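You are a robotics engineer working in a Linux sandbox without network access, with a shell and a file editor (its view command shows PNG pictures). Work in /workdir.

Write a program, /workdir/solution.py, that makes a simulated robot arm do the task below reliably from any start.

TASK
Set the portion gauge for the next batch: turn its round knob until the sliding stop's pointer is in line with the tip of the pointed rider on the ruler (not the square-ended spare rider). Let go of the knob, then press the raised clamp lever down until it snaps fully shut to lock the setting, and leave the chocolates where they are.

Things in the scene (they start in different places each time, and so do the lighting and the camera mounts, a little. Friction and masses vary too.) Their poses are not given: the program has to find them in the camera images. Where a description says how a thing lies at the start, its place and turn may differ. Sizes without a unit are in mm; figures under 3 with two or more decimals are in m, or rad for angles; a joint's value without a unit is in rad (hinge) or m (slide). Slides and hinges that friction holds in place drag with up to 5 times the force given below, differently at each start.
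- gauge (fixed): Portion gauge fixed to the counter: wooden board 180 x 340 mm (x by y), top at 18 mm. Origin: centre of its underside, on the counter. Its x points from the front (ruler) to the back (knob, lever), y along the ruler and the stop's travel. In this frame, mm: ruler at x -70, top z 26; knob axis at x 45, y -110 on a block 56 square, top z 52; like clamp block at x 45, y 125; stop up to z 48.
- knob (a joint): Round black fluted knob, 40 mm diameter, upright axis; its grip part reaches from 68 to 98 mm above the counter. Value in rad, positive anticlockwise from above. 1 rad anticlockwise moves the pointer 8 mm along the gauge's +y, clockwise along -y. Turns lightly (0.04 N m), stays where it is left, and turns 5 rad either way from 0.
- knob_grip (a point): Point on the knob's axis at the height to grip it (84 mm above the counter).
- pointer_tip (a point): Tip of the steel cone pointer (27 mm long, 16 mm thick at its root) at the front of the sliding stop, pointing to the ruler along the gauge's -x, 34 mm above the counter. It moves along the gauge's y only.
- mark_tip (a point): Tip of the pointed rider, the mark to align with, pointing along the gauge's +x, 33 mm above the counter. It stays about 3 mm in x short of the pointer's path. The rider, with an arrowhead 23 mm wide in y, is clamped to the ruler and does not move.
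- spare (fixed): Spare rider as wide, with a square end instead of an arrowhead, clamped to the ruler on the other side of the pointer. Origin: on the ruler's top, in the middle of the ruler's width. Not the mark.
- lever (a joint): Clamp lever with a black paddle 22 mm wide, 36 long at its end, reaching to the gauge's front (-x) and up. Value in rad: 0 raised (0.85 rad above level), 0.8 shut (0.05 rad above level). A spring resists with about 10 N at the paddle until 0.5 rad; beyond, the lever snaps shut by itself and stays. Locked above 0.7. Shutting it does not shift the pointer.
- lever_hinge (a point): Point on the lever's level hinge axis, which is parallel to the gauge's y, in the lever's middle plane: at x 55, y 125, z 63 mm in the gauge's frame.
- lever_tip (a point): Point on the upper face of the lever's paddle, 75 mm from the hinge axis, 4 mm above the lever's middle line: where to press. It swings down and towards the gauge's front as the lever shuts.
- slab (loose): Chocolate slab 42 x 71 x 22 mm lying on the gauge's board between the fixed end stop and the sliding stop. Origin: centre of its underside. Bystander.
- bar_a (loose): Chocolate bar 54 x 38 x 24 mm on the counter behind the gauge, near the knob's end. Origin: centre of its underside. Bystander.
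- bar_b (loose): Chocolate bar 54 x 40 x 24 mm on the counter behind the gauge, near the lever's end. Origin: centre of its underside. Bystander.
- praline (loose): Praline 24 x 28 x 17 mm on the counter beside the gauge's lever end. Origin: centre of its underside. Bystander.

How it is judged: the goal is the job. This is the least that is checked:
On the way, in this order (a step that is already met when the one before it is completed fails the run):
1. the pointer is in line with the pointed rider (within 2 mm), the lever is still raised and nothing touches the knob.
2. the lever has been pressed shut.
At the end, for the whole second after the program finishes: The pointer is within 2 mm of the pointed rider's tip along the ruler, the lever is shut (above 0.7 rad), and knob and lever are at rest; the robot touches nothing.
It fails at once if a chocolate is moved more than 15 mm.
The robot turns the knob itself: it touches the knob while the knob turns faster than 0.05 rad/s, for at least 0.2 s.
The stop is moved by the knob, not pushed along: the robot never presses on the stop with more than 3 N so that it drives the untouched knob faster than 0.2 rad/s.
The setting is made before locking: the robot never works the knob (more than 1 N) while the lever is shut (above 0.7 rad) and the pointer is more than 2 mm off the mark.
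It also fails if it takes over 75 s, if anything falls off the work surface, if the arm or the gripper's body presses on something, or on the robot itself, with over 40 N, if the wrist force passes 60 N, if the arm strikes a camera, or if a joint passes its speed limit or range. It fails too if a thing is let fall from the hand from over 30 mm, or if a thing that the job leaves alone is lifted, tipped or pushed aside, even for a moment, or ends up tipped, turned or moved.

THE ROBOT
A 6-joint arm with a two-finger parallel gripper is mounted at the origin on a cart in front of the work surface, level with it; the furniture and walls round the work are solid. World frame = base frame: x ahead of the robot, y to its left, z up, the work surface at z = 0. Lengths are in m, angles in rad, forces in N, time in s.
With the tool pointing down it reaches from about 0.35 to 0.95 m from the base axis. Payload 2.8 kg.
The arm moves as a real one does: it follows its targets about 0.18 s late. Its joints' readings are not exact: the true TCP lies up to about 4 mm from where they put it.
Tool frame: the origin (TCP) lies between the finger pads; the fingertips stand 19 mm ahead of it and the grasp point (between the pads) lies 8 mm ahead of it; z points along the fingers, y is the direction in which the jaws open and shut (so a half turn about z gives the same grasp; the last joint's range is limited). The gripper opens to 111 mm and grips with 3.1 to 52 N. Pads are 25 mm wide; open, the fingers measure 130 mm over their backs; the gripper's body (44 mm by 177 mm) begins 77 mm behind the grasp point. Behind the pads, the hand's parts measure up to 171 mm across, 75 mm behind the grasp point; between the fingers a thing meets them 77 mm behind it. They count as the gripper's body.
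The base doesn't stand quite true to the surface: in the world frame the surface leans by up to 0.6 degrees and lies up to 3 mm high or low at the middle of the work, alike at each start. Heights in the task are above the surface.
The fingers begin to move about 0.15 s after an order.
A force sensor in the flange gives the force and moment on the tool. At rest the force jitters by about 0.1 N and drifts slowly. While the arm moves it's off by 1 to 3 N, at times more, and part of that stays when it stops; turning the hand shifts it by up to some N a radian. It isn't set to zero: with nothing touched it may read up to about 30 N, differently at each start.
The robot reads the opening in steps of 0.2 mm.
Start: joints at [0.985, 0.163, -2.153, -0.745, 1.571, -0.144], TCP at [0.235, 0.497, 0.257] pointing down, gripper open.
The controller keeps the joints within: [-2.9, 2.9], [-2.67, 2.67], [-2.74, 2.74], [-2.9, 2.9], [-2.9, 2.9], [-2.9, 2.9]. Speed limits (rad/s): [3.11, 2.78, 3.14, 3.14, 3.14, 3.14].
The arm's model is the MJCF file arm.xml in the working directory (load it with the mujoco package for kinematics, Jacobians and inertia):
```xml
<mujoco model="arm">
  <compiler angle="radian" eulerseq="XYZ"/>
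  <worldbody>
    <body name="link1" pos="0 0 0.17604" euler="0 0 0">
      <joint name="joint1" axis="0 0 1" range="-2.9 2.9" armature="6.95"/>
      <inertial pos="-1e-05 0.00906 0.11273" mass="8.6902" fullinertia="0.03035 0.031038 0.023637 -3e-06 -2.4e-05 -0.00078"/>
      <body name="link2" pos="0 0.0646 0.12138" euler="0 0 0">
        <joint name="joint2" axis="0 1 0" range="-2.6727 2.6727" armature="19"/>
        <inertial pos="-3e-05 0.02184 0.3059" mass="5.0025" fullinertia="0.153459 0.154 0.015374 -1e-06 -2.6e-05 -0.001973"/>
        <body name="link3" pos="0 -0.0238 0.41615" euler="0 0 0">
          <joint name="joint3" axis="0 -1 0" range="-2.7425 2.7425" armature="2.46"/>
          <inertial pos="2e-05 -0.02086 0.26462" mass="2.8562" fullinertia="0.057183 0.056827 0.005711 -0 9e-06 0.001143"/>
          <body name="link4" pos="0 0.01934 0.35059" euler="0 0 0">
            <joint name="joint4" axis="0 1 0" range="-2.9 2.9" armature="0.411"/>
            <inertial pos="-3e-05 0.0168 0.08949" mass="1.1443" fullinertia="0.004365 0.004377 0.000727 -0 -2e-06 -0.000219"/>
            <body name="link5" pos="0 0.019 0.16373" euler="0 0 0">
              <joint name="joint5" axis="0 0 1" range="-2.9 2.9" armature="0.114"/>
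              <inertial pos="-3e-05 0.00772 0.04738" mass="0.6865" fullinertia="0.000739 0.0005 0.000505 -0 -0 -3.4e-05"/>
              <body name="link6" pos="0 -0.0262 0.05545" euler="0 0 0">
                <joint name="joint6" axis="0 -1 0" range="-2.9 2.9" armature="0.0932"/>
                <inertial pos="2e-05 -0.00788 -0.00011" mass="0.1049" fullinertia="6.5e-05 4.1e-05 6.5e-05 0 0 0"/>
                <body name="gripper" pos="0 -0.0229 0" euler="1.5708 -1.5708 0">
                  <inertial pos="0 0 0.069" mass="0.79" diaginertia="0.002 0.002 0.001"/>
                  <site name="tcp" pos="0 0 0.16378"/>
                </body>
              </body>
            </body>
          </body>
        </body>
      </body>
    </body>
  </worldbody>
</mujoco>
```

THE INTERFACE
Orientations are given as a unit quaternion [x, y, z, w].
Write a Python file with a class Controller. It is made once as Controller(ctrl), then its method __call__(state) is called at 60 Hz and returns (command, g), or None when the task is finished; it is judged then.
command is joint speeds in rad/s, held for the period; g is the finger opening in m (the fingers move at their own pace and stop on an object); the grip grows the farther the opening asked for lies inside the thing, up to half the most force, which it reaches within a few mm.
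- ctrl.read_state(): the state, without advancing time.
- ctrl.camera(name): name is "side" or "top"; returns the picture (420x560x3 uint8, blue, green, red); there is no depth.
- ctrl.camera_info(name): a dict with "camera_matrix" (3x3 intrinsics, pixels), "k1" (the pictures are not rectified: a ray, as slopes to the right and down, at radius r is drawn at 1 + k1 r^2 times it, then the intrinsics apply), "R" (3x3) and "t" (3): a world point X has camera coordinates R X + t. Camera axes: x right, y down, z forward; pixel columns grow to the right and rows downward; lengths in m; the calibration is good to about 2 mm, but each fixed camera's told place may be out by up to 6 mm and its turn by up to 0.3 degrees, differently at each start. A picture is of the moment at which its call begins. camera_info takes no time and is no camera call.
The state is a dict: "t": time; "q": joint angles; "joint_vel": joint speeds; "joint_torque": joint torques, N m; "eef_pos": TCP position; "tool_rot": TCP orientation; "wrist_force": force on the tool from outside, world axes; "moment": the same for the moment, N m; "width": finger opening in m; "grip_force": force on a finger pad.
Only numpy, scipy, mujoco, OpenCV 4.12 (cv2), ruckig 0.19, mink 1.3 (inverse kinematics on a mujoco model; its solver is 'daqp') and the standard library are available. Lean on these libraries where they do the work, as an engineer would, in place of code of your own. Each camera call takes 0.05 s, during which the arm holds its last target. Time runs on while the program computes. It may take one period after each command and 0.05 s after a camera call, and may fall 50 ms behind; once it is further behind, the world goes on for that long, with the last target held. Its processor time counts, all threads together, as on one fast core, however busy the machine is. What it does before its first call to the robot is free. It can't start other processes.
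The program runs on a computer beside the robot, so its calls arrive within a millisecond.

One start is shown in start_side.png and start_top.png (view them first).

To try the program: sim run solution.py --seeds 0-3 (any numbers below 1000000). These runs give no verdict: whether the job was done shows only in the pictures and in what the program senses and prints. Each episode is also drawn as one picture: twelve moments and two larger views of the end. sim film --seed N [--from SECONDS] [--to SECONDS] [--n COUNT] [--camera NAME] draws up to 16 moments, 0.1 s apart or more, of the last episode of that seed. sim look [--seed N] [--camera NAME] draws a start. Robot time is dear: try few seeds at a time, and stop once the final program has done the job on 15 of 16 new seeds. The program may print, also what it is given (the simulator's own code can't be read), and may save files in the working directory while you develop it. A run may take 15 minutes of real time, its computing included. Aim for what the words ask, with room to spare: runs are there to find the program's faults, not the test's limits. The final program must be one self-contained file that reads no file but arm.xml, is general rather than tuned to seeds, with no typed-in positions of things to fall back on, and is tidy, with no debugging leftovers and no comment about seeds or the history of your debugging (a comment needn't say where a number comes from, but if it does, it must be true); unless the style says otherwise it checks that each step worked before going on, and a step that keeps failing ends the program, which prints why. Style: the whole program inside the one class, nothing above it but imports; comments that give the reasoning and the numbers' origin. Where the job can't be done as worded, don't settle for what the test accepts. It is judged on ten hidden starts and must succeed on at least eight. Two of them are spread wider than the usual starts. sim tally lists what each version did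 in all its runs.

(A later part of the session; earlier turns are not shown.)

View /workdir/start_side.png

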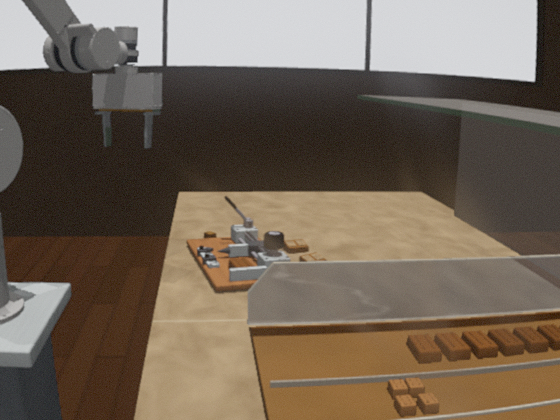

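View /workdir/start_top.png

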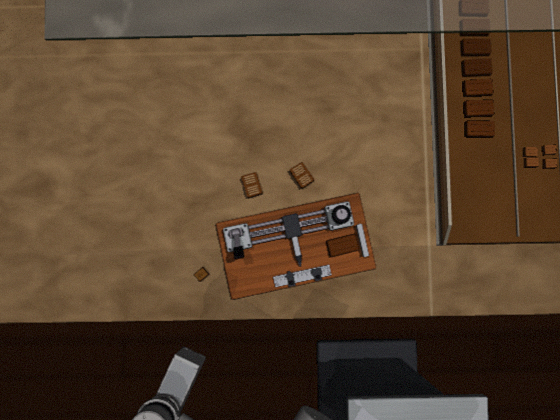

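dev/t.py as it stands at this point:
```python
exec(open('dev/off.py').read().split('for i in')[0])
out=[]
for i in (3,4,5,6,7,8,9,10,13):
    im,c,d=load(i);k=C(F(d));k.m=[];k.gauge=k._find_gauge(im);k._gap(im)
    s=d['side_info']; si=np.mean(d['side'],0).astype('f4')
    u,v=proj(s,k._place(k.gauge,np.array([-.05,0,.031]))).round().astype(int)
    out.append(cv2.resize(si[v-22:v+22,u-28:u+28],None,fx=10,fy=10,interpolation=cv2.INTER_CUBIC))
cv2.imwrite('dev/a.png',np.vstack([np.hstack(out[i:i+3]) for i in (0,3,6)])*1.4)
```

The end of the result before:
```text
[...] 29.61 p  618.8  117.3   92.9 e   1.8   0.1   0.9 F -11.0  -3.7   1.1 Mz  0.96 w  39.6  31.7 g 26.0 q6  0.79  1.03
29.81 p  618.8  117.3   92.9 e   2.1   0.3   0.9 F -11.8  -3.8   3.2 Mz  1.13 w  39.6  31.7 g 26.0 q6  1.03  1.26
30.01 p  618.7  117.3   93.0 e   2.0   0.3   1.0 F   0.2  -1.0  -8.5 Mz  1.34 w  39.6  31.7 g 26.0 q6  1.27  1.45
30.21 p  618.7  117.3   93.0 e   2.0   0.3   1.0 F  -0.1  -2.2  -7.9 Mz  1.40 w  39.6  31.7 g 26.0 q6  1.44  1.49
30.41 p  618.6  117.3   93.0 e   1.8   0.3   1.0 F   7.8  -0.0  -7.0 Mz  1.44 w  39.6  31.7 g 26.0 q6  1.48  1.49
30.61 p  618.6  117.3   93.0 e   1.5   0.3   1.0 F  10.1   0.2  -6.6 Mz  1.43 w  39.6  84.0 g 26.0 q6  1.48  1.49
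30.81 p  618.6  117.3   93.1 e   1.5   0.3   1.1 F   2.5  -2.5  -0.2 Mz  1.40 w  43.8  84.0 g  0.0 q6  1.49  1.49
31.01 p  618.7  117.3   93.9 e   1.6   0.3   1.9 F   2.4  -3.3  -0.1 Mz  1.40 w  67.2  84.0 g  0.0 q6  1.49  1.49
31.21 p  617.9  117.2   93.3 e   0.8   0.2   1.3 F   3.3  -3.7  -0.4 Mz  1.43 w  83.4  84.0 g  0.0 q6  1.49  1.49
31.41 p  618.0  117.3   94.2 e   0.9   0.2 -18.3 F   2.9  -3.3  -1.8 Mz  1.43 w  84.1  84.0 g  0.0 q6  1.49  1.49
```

```bash
cd /workdir; awk 'length>100' solution.py; sed -n 1,290p solution.py
```

```text
import cv2
import mink
import mujoco
import numpy as np
from ruckig import InputParameter, Ruckig, Trajectory
from scipy.ndimage import gaussian_filter1d, uniform_filter1d
from scipy.optimize import least_squares
from scipy.spatial.transform import Rotation


class Controller:
    """Sets the portion gauge to the pointed rider and locks it.

    The top camera gives the gauge's pose and the gap from pointer to mark. The gap is a
    difference within one picture, so the camera's mounting error drops out of it. The knob's
    place does carry that error, so the fingers feel for its axis before they grip it. The knob
    is turned by gap / lead and the result is looked at; only then is the lever pressed.

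    The job is a generator that yields one command per period. A hand pose is
    [x, y, z, yaw] of the TCP with the tool pointing down. Units are m, rad, N and s.
    """

    DT = 1 / 60

    # From the task's description, in the gauge's frame.
    BOARD_HALF = np.array([0.090, 0.170])
    BOARD_Z = 0.018
    BLOCK_HALF = 0.028
    KNOB = np.array([0.045, -0.110, 0.084])
    KNOB_DIAMETER = 0.040
    LEAD = 0.008                      # pointer travel per rad of the knob
    CLAMP_BLOCK = np.array([0.045, 0.125])
    HINGE = np.array([0.055, 0.125, 0.063])
    LEVER_RAISED = 0.85               # above level; it snaps at 0.35 and is shut at 0.05
    PADDLE_FACE = 0.004               # above the lever's middle line
    RULER_X = -0.070
    RULER_Z = 0.026
    POINTER_Z = 0.034
    MARK_Z = 0.033

    # Measured in top-camera pictures rectified into the gauge's frame.
    RULER_HALF = np.array([0.012, 0.065])
    DRIVE_HALF = np.array([0.022, 0.090])   # the rails and the screw between the two blocks
    RIDER_WIDTH = 0.016               # the body, behind the head
    BAR_WIDTH = 0.014                 # the stop's bright bar, which carries the cone
    BAR_Z = 0.043                     # rectified at this height, the bar lines up with the cone
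    BAR_X = (-0.018, 0.016)           # each x span keeps clear of its part's blurred ends
    CONE_X = (-0.044, -0.026)
    RIDER_X = (-0.079, -0.061)        # where a rider is seen against the ruler
    ARROW_X = (-0.0555, -0.052)       # beyond the ruler's edge: only the arrowhead gets here
    SHUT_PADDLE_X = (-0.020, -0.012)  # covered by the paddle only when the lever is shut

    # From the gripper's description.
    GRASP_AHEAD = 0.008
    TIP_AHEAD = 0.019
    FINGER_THICKNESS = 0.0095         # (130 mm over the backs - 111 mm opening) / 2

    # Leaves 22 mm on each side of the knob; camera (6 mm, 0.3 degrees at 1.4 m, 2 mm) and arm
    # (4 mm) can together be 19 mm out.
    OPENING = 0.084
    TRAVEL_Z = 0.20                   # fingertips about 50 mm above the raised lever
    MAX_STROKE = 5.0                  # the last joint has 5.8 rad; the rest is margin
    ALIGNED = 0.0006                  # a quarter of a pixel; the rest of the 2 mm is for its errors
    SETTLE = 0.4                      # about twice the arm's lag

    def __init__(self, ctrl):
        self.ctrl = ctrl
        self.state = ctrl.read_state()
        self.camera = ctrl.camera_info("top")
        self.target = mink.Configuration(mujoco.MjModel.from_xml_path("arm.xml"))
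        self.target.update(np.array(self.state["q"]))
        self.tcp_task = mink.FrameTask("tcp", "site", position_cost=1.0, orientation_cost=0.3)
        self.limits = [mink.ConfigurationLimit(self.target.model)]
        tool_x = Rotation.from_quat(self.state["tool_rot"]).apply([1, 0, 0])
        self.home = np.append(self.state["eef_pos"], np.arctan2(tool_x[1], tool_x[0]))
        self.pose = self.home.copy()
        self.opening = self.OPENING
        self.gauge = None             # [x, y, yaw] as the camera sees it
        self.offset = np.zeros(2)     # what the arm feels minus what the camera sees
        self.steps = self._run()

    def __call__(self, state):
        self.state = state
        return next(self.steps, None)

    # ------------------------------------------------------------------ the job

    def _run(self):
        try:
            picture = self._look()
            self.gauge = self._find_gauge(picture)
            yield from self._set_pointer(picture)
            yield from self._lock()
        except RuntimeError as why:
            print(f"Stopped: {why}")
            # Fingers that are shut hold nothing, and opening them could push the lever.
            yield from self._let_go() if self.opening > 0 else self._rise()

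    def _set_pointer(self, picture):
        """Turn the knob until the camera, with the hand well away, shows no gap."""
        if self._lever_is_shut(picture):
            raise RuntimeError("the lever is already shut, so the knob must not be turned")
        gap = self._gap(picture)
        print(f"The mark is {gap * 1e3:+.1f} mm from the pointer")
        # The first turn is done after about 35 s and each further one takes 12 s, so three
        # leave time for the lever.
        for attempt in range(3):
            yield from self._turn_knob(gap / self.LEAD, feel_first=attempt == 0)
            yield from self._move(self.home)
            gap = self._gap(self._look())
            print(f"After turning: {gap * 1e3:+.1f} mm")
            if abs(gap) < self.ALIGNED:
                return
        raise RuntimeError("the pointer is still off the mark; the lever is left raised")

    def _turn_knob(self, angle, feel_first):
        angle = np.clip(angle, -self.MAX_STROKE, self.MAX_STROKE)
        x, y, z = self._to_world(self.KNOB)
        # The last joint is within 0.2 rad of mid-range when the yaw equals the hand's bearing
        # from the base, so the stroke is laid evenly about that.
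        start_yaw = np.arctan2(y, x) - angle / 2
        yaw = start_yaw + (np.copysign(np.pi / 2, angle) if feel_first else 0.0)
        self.opening = self.OPENING
        yield from self._move([x, y, self.TRAVEL_Z, yaw])
        yield from self._move([x, y, z + self.GRASP_AHEAD, yaw], speed=0.06, max_force=15.0)
        if feel_first:
            # Two directions at right angles fix the axis; the second is that of the grip.
            yield from self._centre_on_knob()
            yield from self._move(np.append(self.pose[:3], start_yaw))
            yield from self._centre_on_knob()
        rest = yield from self._resting_force()
        yield from self._grip_knob()
        yield from self._twist(angle, rest)
        yield from self._let_go()

    def _centre_on_knob(self):
        """Close slowly until a finger touches, then shift along the jaws to even them out."""
        jaw = np.array([np.sin(self.pose[3]), -np.cos(self.pose[3]), 0.0])
        rest = yield from self._resting_force()
        # The pads report the touch and the wrist tells on which side. The wrist alone counts
        # only from 4 N, well above its drift. At 6 mm/s the fingers' 0.15 s delay lets each of
        # them run on by under 0.5 mm, which keeps the touch light although the arm is stiff.
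        while True:
            push = (self.state["wrist_force"] - rest) @ jaw
            if self.state["grip_force"] > 0.5 or abs(push) > 4.0:
                break
            if self.state["width"] < self.KNOB_DIAMETER - 0.006:
                raise RuntimeError("the fingers found no knob")
            self.opening -= 0.006 * self.DT
            yield self._hold()
        # The knob pushes the touching finger outwards, that is, to the side it stands on.
        shift = np.sign(push) * max(self.state["width"] - self.KNOB_DIAMETER, 0.0) / 2 * jaw
        self.offset += shift[:2]
        self.opening = self.OPENING
        yield from self._wait(0.3)
        yield from self._move(self.pose + np.append(shift, 0.0))

    def _grip_knob(self):
        # Asking for 8 mm less than the knob gives the full 26 N: even with a friction
        # coefficient of 0.3 that holds 0.3 N m, and the knob drags with 0.2 N m at most.
        self.opening = self.KNOB_DIAMETER + 0.008
        yield from self._wait(0.6)
        while self.opening > self.KNOB_DIAMETER - 0.008:
            self.opening -= 0.02 * self.DT
            yield self._hold()
        yield from self._wait(self.SETTLE)
        if abs(self.state["width"] - self.KNOB_DIAMETER) > 0.005 or self.state["grip_force"] < 10:
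            raise RuntimeError("the knob is not firmly between the fingers")

    def _twist(self, angle, rest):
        """Turn the gripped knob at 1.2 rad/s, giving way to side force.

        Friction in the arm's joints leaves the hand up to 1 mm off the axis, which can strain
        the knob with over 20 N. The target yields at 0.25 mm/s per N, slowly in view of the
        arm's lag. The first 4 N are ignored, as turning shifts the sensor's zero.
        """
        start_yaw = self.pose[3]

        def path(s):
            side = (self.state["wrist_force"] - rest)[:2]
            excess = side * (1 - 4.0 / max(np.linalg.norm(side), 4.0))
            xy = self.pose[:2] + 0.00025 * excess * self.DT
            return np.array([*xy, self.pose[2], start_yaw + s * angle])

        yield from self._follow(path, rate=1.2 / max(abs(angle), 0.1), max_force=40.0)

    def _let_go(self):
        self.opening = self.OPENING
        yield from self._wait(0.6)
        yield from self._rise()

    def _lock(self):
        """Press the lever through its snap point and see that it stays shut."""
        # The first press ends 12 mm past the snap point and 9 mm above the shut paddle, which
        # leaves room for height errors either way. The second goes deeper.
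        for end_angle in (0.18, 0.10):
            yield from self._press_lever(end_angle)
            yield from self._move(self.home)
            picture = self._look()
            if self._lever_is_shut(picture):
                print(f"Locked, with the mark {self._gap(picture) * 1e3:+.1f} mm from the pointer")
                return
        raise RuntimeError("the lever does not stay shut")

    def _press_lever(self, end_angle):
        start_angle = self.LEVER_RAISED + 0.2     # 14 mm clear of the paddle
        start = self._pressing_pose(start_angle)
        self.opening = 0.0
        yield from self._move([*start[:2], self.TRAVEL_Z, start[3]])
        yield from self._move(start, speed=0.06, max_force=15.0)
        # 0.45 rad/s is about 30 mm/s; the spring takes about 10 N, so 30 N means a jam.
        yield from self._follow(
            lambda s: self._pressing_pose(start_angle + s * (end_angle - start_angle)),
            rate=0.45 / (start_angle - end_angle), max_force=30.0)
        yield from self._rise()

    def _pressing_pose(self, angle):
        """Hand pose that puts the shut fingers' front edge on the paddle at this lever angle.

        The edge follows the paddle's own arc, so it does not slide. It bears 70 mm from the
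        hinge, 5 mm inside the given pressing point, to keep away from the paddle's end. The
        jaws lie along the lever, which lays the fingers' 25 mm across the 22 mm paddle.
        """
        along = np.array([-np.cos(angle), 0.0, np.sin(angle)])
        normal = np.array([np.sin(angle), 0.0, np.cos(angle)])
        edge = self.HINGE + 0.070 * along + self.PADDLE_FACE * normal
        tcp = self._to_world(edge + [self.FINGER_THICKNESS, 0.0, self.TIP_AHEAD])
        return np.append(tcp, (self.gauge[2] + np.pi / 2) % np.pi)

    def _to_world(self, point):
        return self._place(self.gauge, point) + np.append(self.offset, 0.0)

    # ------------------------------------------------------------------ motion

    def _move(self, goal, speed=0.35, max_force=None):
        """Straight move to a hand pose; 0.35 m/s and 1.5 rad/s use about half the joints' speed."""
        start, change = self.pose, np.asarray(goal) - self.pose
        seconds = max(np.linalg.norm(change[:3]) / speed, abs(change[3]) / 1.5, 0.1)
        yield from self._follow(lambda s: start + s * change, 1 / seconds, max_force)

    def _rise(self):
        yield from self._move([*self.pose[:2], max(self.pose[2], self.TRAVEL_Z), self.pose[3]])

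    def _follow(self, path, rate, max_force):
        """Run through path(0..1) with limited jerk, at up to `rate` per second, and settle.

        Force limits start at 15 N, as the sensor's zero wanders by several N during a move.
        """
        plan = InputParameter(1)
        plan.current_position, plan.target_position = [0.0], [1.0]
        plan.max_velocity, plan.max_acceleration, plan.max_jerk = [rate], [4 * rate], [30 * rate]
        timing = Trajectory(1)
        Ruckig(1).calculate(plan, timing)
        rest = np.array(self.state["wrist_force"])
        for t in np.arange(self.DT, timing.duration + self.SETTLE, self.DT):
            if max_force and np.linalg.norm(self.state["wrist_force"] - rest) > max_force:
                raise RuntimeError(f"the hand met more than {max_force:.0f} N of resistance")
            yield self._command(path(timing.at_time(min(t, timing.duration))[0][0]))

    def _command(self, pose):
        """Joint speeds that carry the arm's target to this pose within one period."""
        self.pose = pose
        down = mink.SO3.from_z_radians(pose[3]) @ mink.SO3.from_x_radians(np.pi)
        self.tcp_task.set_target(mink.SE3.from_rotation_and_translation(down, pose[:3]))
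        speeds = mink.solve_ik(self.target, [self.tcp_task], self.DT, "daqp", damping=1e-6,
                               limits=self.limits)
        self.target.integrate_inplace(speeds, self.DT)
        return speeds, self.opening

    def _hold(self):
        return np.zeros(6), self.opening

    def _wait(self, seconds):
        for _ in range(round(seconds / self.DT)):
            yield self._hold()

    def _resting_force(self):
        """The sensor's present zero, which shifts with every move."""
        readings = []
        for command in self._wait(0.2):
            yield command
            readings.append(self.state["wrist_force"])
        return np.mean(readings, axis=0)

    # ------------------------------------------------------------------ vision

    def _look(self):
        """Mean of six frames, which brings the noise of 3 grey levels down to about 1."""
        return np.mean([self.ctrl.camera("top") for _ in range(6)], axis=0, dtype=np.float32)
```

```bash
cd /workdir; sim run solution.py --seeds 200-207 | grep -v drawn | sed 's/(forces smoothed.*limit)//' | paste - - - - - - | sed 's/  */ /g'
```

```text
seed 200: ran (42.54 s, 0.86 s of it while the program computed)	 peaks : {'wrist_N': 9.96, 'joint_speed': 0.48}	 printed:	 The mark is +23.5 mm from the pointer	 After turning: -0.0 mm	 Locked, with the mark -0.1 mm from the pointer
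seed 201: ran (44.27 s, 0.9 s of it while the program computed)	 peaks : {'wrist_N': 13.89, 'joint_speed': 0.48}	 printed:	 The mark is +31.6 mm from the pointer	 After turning: -0.1 mm	 Locked, with the mark -0.0 mm from the pointer
seed 202: ran (44.04 s, 0.89 s of it while the program computed)	 peaks : {'wrist_N': 20.75, 'joint_speed': 0.48}	 printed:	 The mark is -18.5 mm from the pointer	 After turning: +0.0 mm	 Locked, with the mark +0.1 mm from the pointer
seed 203: ran (42.62 s, 0.92 s of it while the program computed)	 peaks : {'wrist_N': 22.05, 'joint_speed': 0.48}	 printed:	 The mark is +28.9 mm from the pointer	 After turning: +0.1 mm	 Locked, with the mark +0.0 mm from the pointer
seed 204: ran (44.33 s, 0.95 s of it while the program computed)	 peaks : {'wrist_N': 24.53, 'joint_speed': 0.48}	 printed:	 The mark is +24.7 mm from the pointer	 After turning: +0.1 mm	 Locked, with the mark +0.1 mm from the pointer
seed 205: ran (43.97 s, 0.88 s of it while the program computed)	 peaks : {'wrist_N': 24.83, 'joint_speed': 0.48}	 printed:	 The mark is +17.7 mm from the pointer	 After turning: -0.0 mm	 Locked, with the mark -0.0 mm from the pointer
seed 206: ran (43.99 s, 0.99 s of it while the program computed)	 peaks : {'wrist_N': 12.83, 'joint_speed': 0.48}	 printed:	 The mark is -16.0 mm from the pointer	 After turning: +0.1 mm	 Locked, with the mark -0.1 mm from the pointer
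seed 207: ran (42.21 s, 0.94 s of it while the program computed)	 peaks : {'wrist_N': 17.38, 'joint_speed': 0.48}	 printed:	 The mark is -18.8 mm from the pointer	 After turning: +0.1 mm	 Locked, with the mark +0.2 mm from the pointer
8 run
```

```bash
cd /workdir; sim run solution.py --seeds 208-215 | grep -v drawn | sed 's/(forces smoothed.*limit)//' | tr '\n' ' ' | sed 's/  */ /g; s/seed/\nseed/g'; echo
python - <<'E'
import cv2,glob,numpy as np
T=[];S=[]
for s in range(200,216):
    im=cv2.imread(glob.glob(f'pics/film_*_{s}.png')[0]); top=im[675:,:600].astype('f4'); side=im[675:,600:]
    m=((top[...,2]>1.5*top[...,1])&(top[...,2]>110)).astype('u1'); m[:,470:]=0
    m=cv2.morphologyEx(m,cv2.MORPH_CLOSE,np.ones((7,7)))
    k=max(cv2.findContours(m,0,1)[0],key=cv2.contourArea); (u,v),(w,h),a=cv2.minAreaRect(k)
    if w<h:a-=90
    M=cv2.getRotationMatrix2D((u,v),a,2.2); M[:,2]+=[240-u,190-v]
    T.append(cv2.warpAffine(im[675:,:600],M,(440,300),flags=cv2.INTER_CUBIC)); S.append(cv2.resize(side[190:330,180:400],None,fx=2,fy=2,interpolation=cv2.INTER_CUBIC))
for n,X in(('a',T),('b',S)): cv2.imwrite(f'dev/{n}.png',np.vstack([np.hstack(X[i:i+4]) for i in range(0,16,4)]))
E
sim tally
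```

View /workdir/dev/a.png

View /workdir/dev/b.png

```text

seed 208: ran (46.28 s, 0.84 s of it while the program computed) peaks : {'wrist_N': 22.1, 'joint_speed': 0.48} printed: The mark is -29.7 mm from the pointer After turning: -0.0 mm Locked, with the mark -0.0 mm from the pointer 
seed 209: ran (43.68 s, 0.9 s of it while the program computed) peaks : {'wrist_N': 14.17, 'joint_speed': 0.48} printed: The mark is -27.3 mm from the pointer After turning: +0.1 mm Locked, with the mark +0.1 mm from the pointer 
seed 210: ran (41.87 s, 0.82 s of it while the program computed) peaks : {'wrist_N': 13.42, 'joint_speed': 0.48} printed: The mark is -28.3 mm from the pointer After turning: -0.0 mm Locked, with the mark +0.1 mm from the pointer 
seed 211: ran (45.03 s, 0.88 s of it while the program computed) peaks : {'wrist_N': 15.78, 'joint_speed': 0.48} printed: The mark is +32.7 mm from the pointer After turning: +0.1 mm Locked, with the mark +0.1 mm from the pointer 
seed 212: ran (45.03 s, 0.9 s of it while the program computed) peaks : {'wrist_N': 19.57, 'joint_speed': 0.48} printed: The mark is -22.3 mm from the pointer After turning: -0.0 mm Locked, with the mark -0.1 mm from the pointer 
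seed 213: ran (44.61 s, 0.89 s of it while the program computed) peaks : {'wrist_N': 19.62, 'joint_speed': 0.48} printed: The mark is +33.2 mm from the pointer After turning: -0.3 mm Locked, with the mark -0.4 mm from the pointer 
seed 214: ran (44.2 s, 0.77 s of it while the program computed) peaks : {'wrist_N': 30.9, 'joint_speed': 0.48} printed: The mark is -25.1 mm from the pointer After turning: +0.2 mm Locked, with the mark +0.2 mm from the pointer 
seed 215: ran (43.4 s, 0.92 s of it while the program computed) peaks : {'wrist_N': 9.9, 'joint_speed': 0.48} printed: The mark is +19.2 mm from the pointer After turning: +0.2 mm Locked, with the mark +0.2 mm from the pointer 8 run 
version 1, dev/grab.py: 2 runs, on seeds 0-1; peak wrist force 0 N, highest fall 0 mm, largest shift of a thing to be left alone 0 mm
version 2, dev/grab.py: 12 runs, on seeds 2-13; peak wrist force 0 N, highest fall 0 mm, largest shift of a thing to be left alone 0 mm
version 3, dev/logged.py: 1 runs, on seeds 1; peak wrist force 14 N, highest fall 0 mm, largest shift of a thing to be left alone 0 mm
version 4, dev/logged.py: 3 runs, on seeds 9,11-12; peak wrist force 21 N, highest fall 0 mm, largest shift of a thing to be left alone 0 mm
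version 5, dev/fault.py: 1 runs, on seeds 2; peak wrist force 34 N, highest fall 0 mm, largest shift of a thing to be left alone 0 mm
version 6, solution.py: 4 runs, on seeds 100-103; peak wrist force 27 N, highest fall 0 mm, largest shift of a thing to be left alone 0 mm
version 7, dev/logged.py: 1 runs, on seeds 101; peak wrist force 27 N, highest fall 0 mm, largest shift of a thing to be left alone 0 mm
version 8, dev/logged.py: 2 runs, on seeds 2,101; peak wrist force 18 N, highest fall 0 mm, largest shift of a thing to be left alone 0 mm
version 9, dev/logged.py: 1 runs, on seeds 101; peak wrist force 16 N, highest fall 0 mm, largest shift of a thing to be left alone 0 mm
version 10, solution.py as it stands: 16 runs, on seeds 200-215; peak wrist force 31 N, highest fall 0 mm, largest shift of a thing to be left alone 0 mm
```

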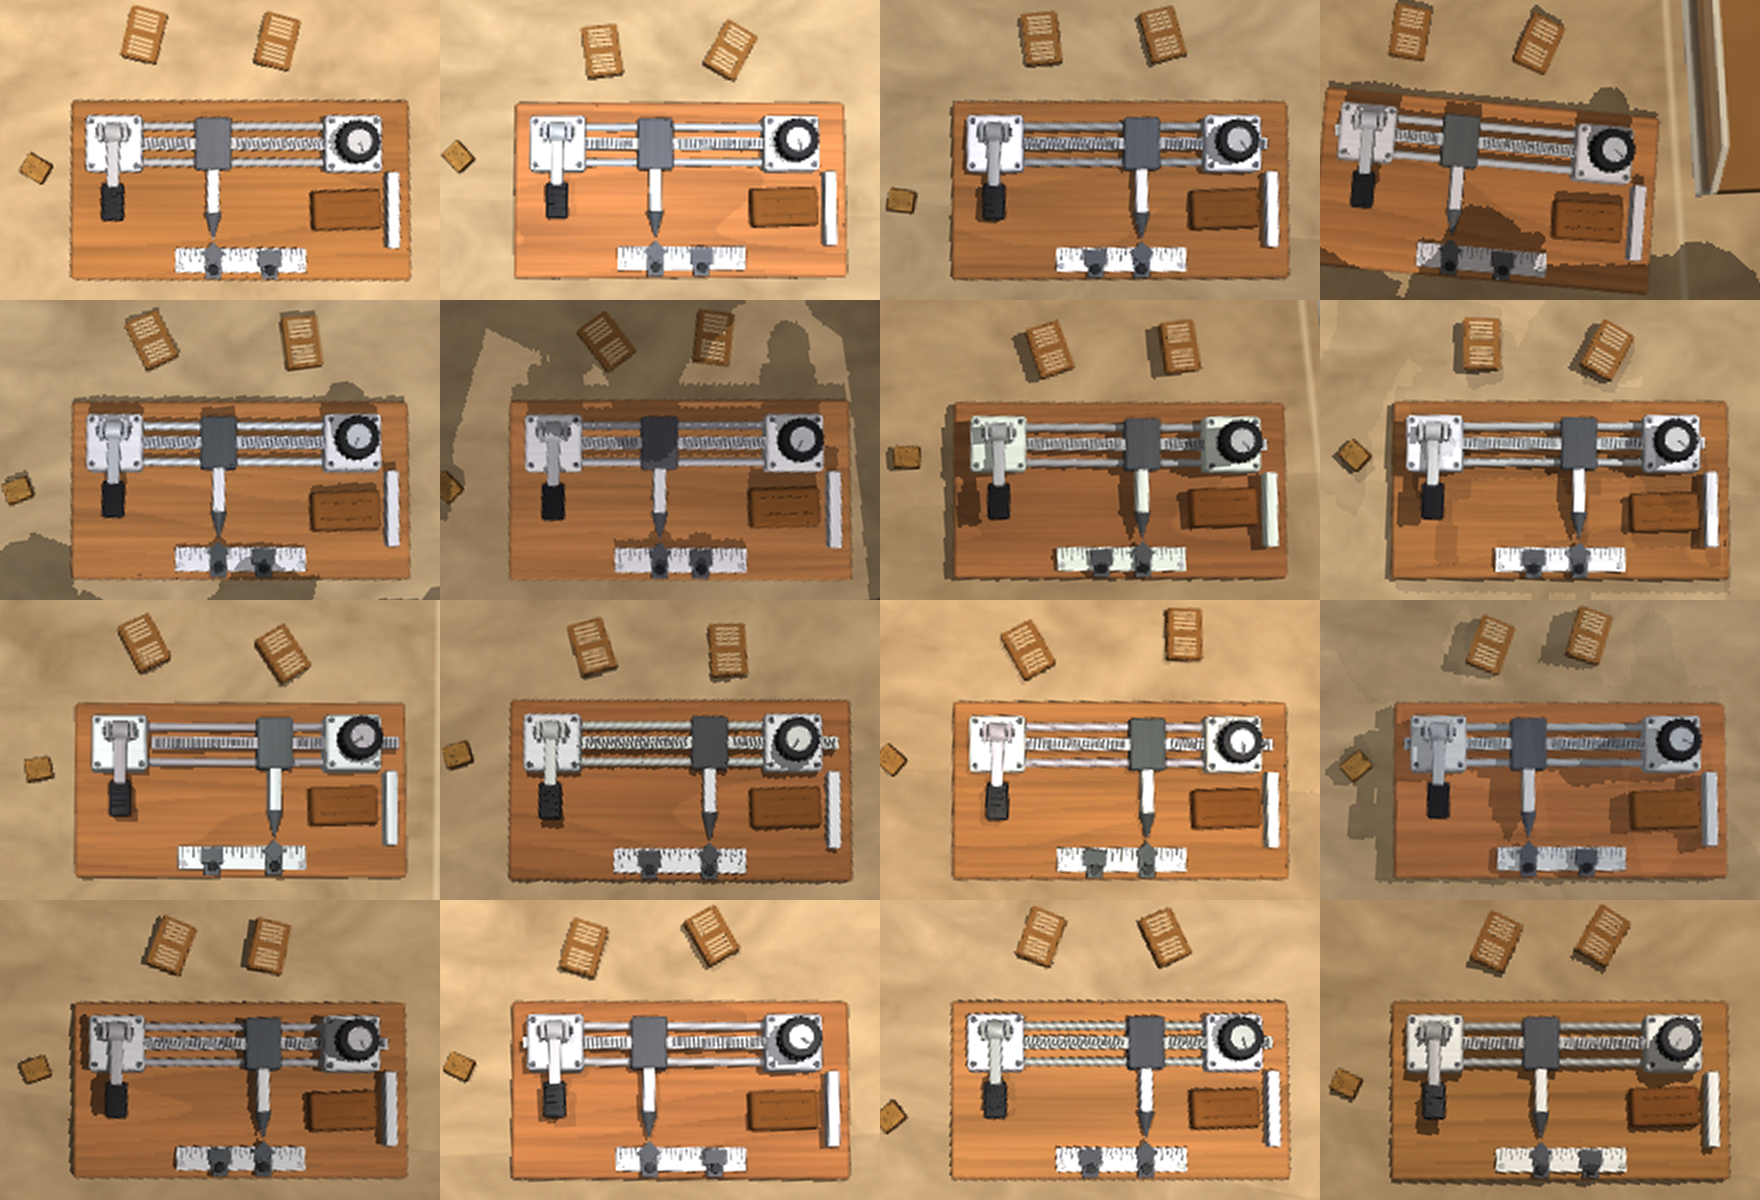

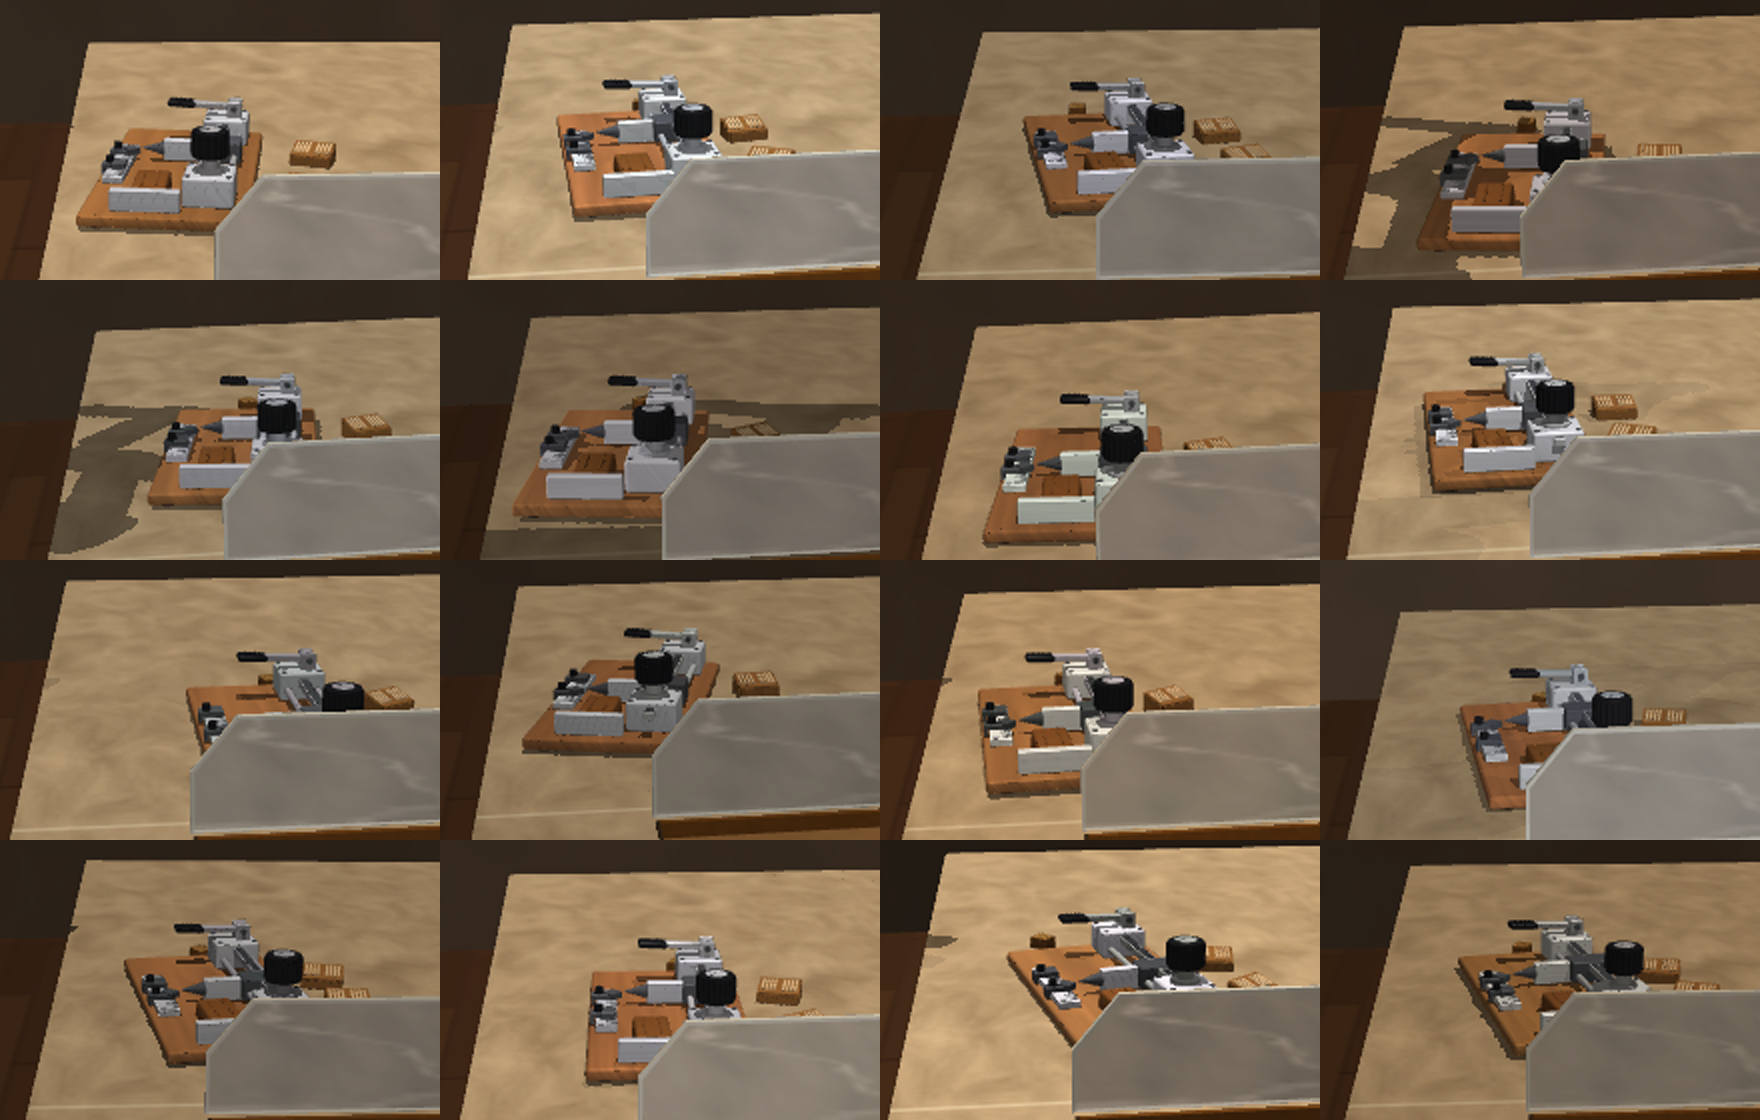

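```bash
cd /workdir; cat > dev/sh.py <<'E'
exec(open('dev/off.py').read().split('for i in')[0])
r=np.random.default_rng(0);E=[];fail=0
V,U=np.mgrid[:420,:560]
for i in range(14):
    im,c,d=load(i);k=C(F(d));k.m=[];k.gauge=k._find_gauge(im);g=k._gap(im)
    for n in range(30):
        u,v=proj(c,k._place(k.gauge,np.array([r.uniform(-.085,0),r.uniform(-.05,.05),.03])));a=r.uniform(0,7)
        m=cv2.GaussianBlur((((U-u)*np.cos(a)+(V-v)*np.sin(a))>0).astype('f4'),(0,0),.5)
        try:E.append(k._gap(im*(1-.5*m[...,None]))-g)
        except RuntimeError as e: fail+=1;print(i,e)
E=abs(np.array(E))*1e3;print(len(E),fail,np.percentile(E,[50,95,99,100]).round(2))
E
python dev/sh.py; md5sum solution.py
```

```text
420 0 [0.03 0.7  1.21 1.66]
249a931e4bca6e1cbe50a95095edfaff  solution.py
```

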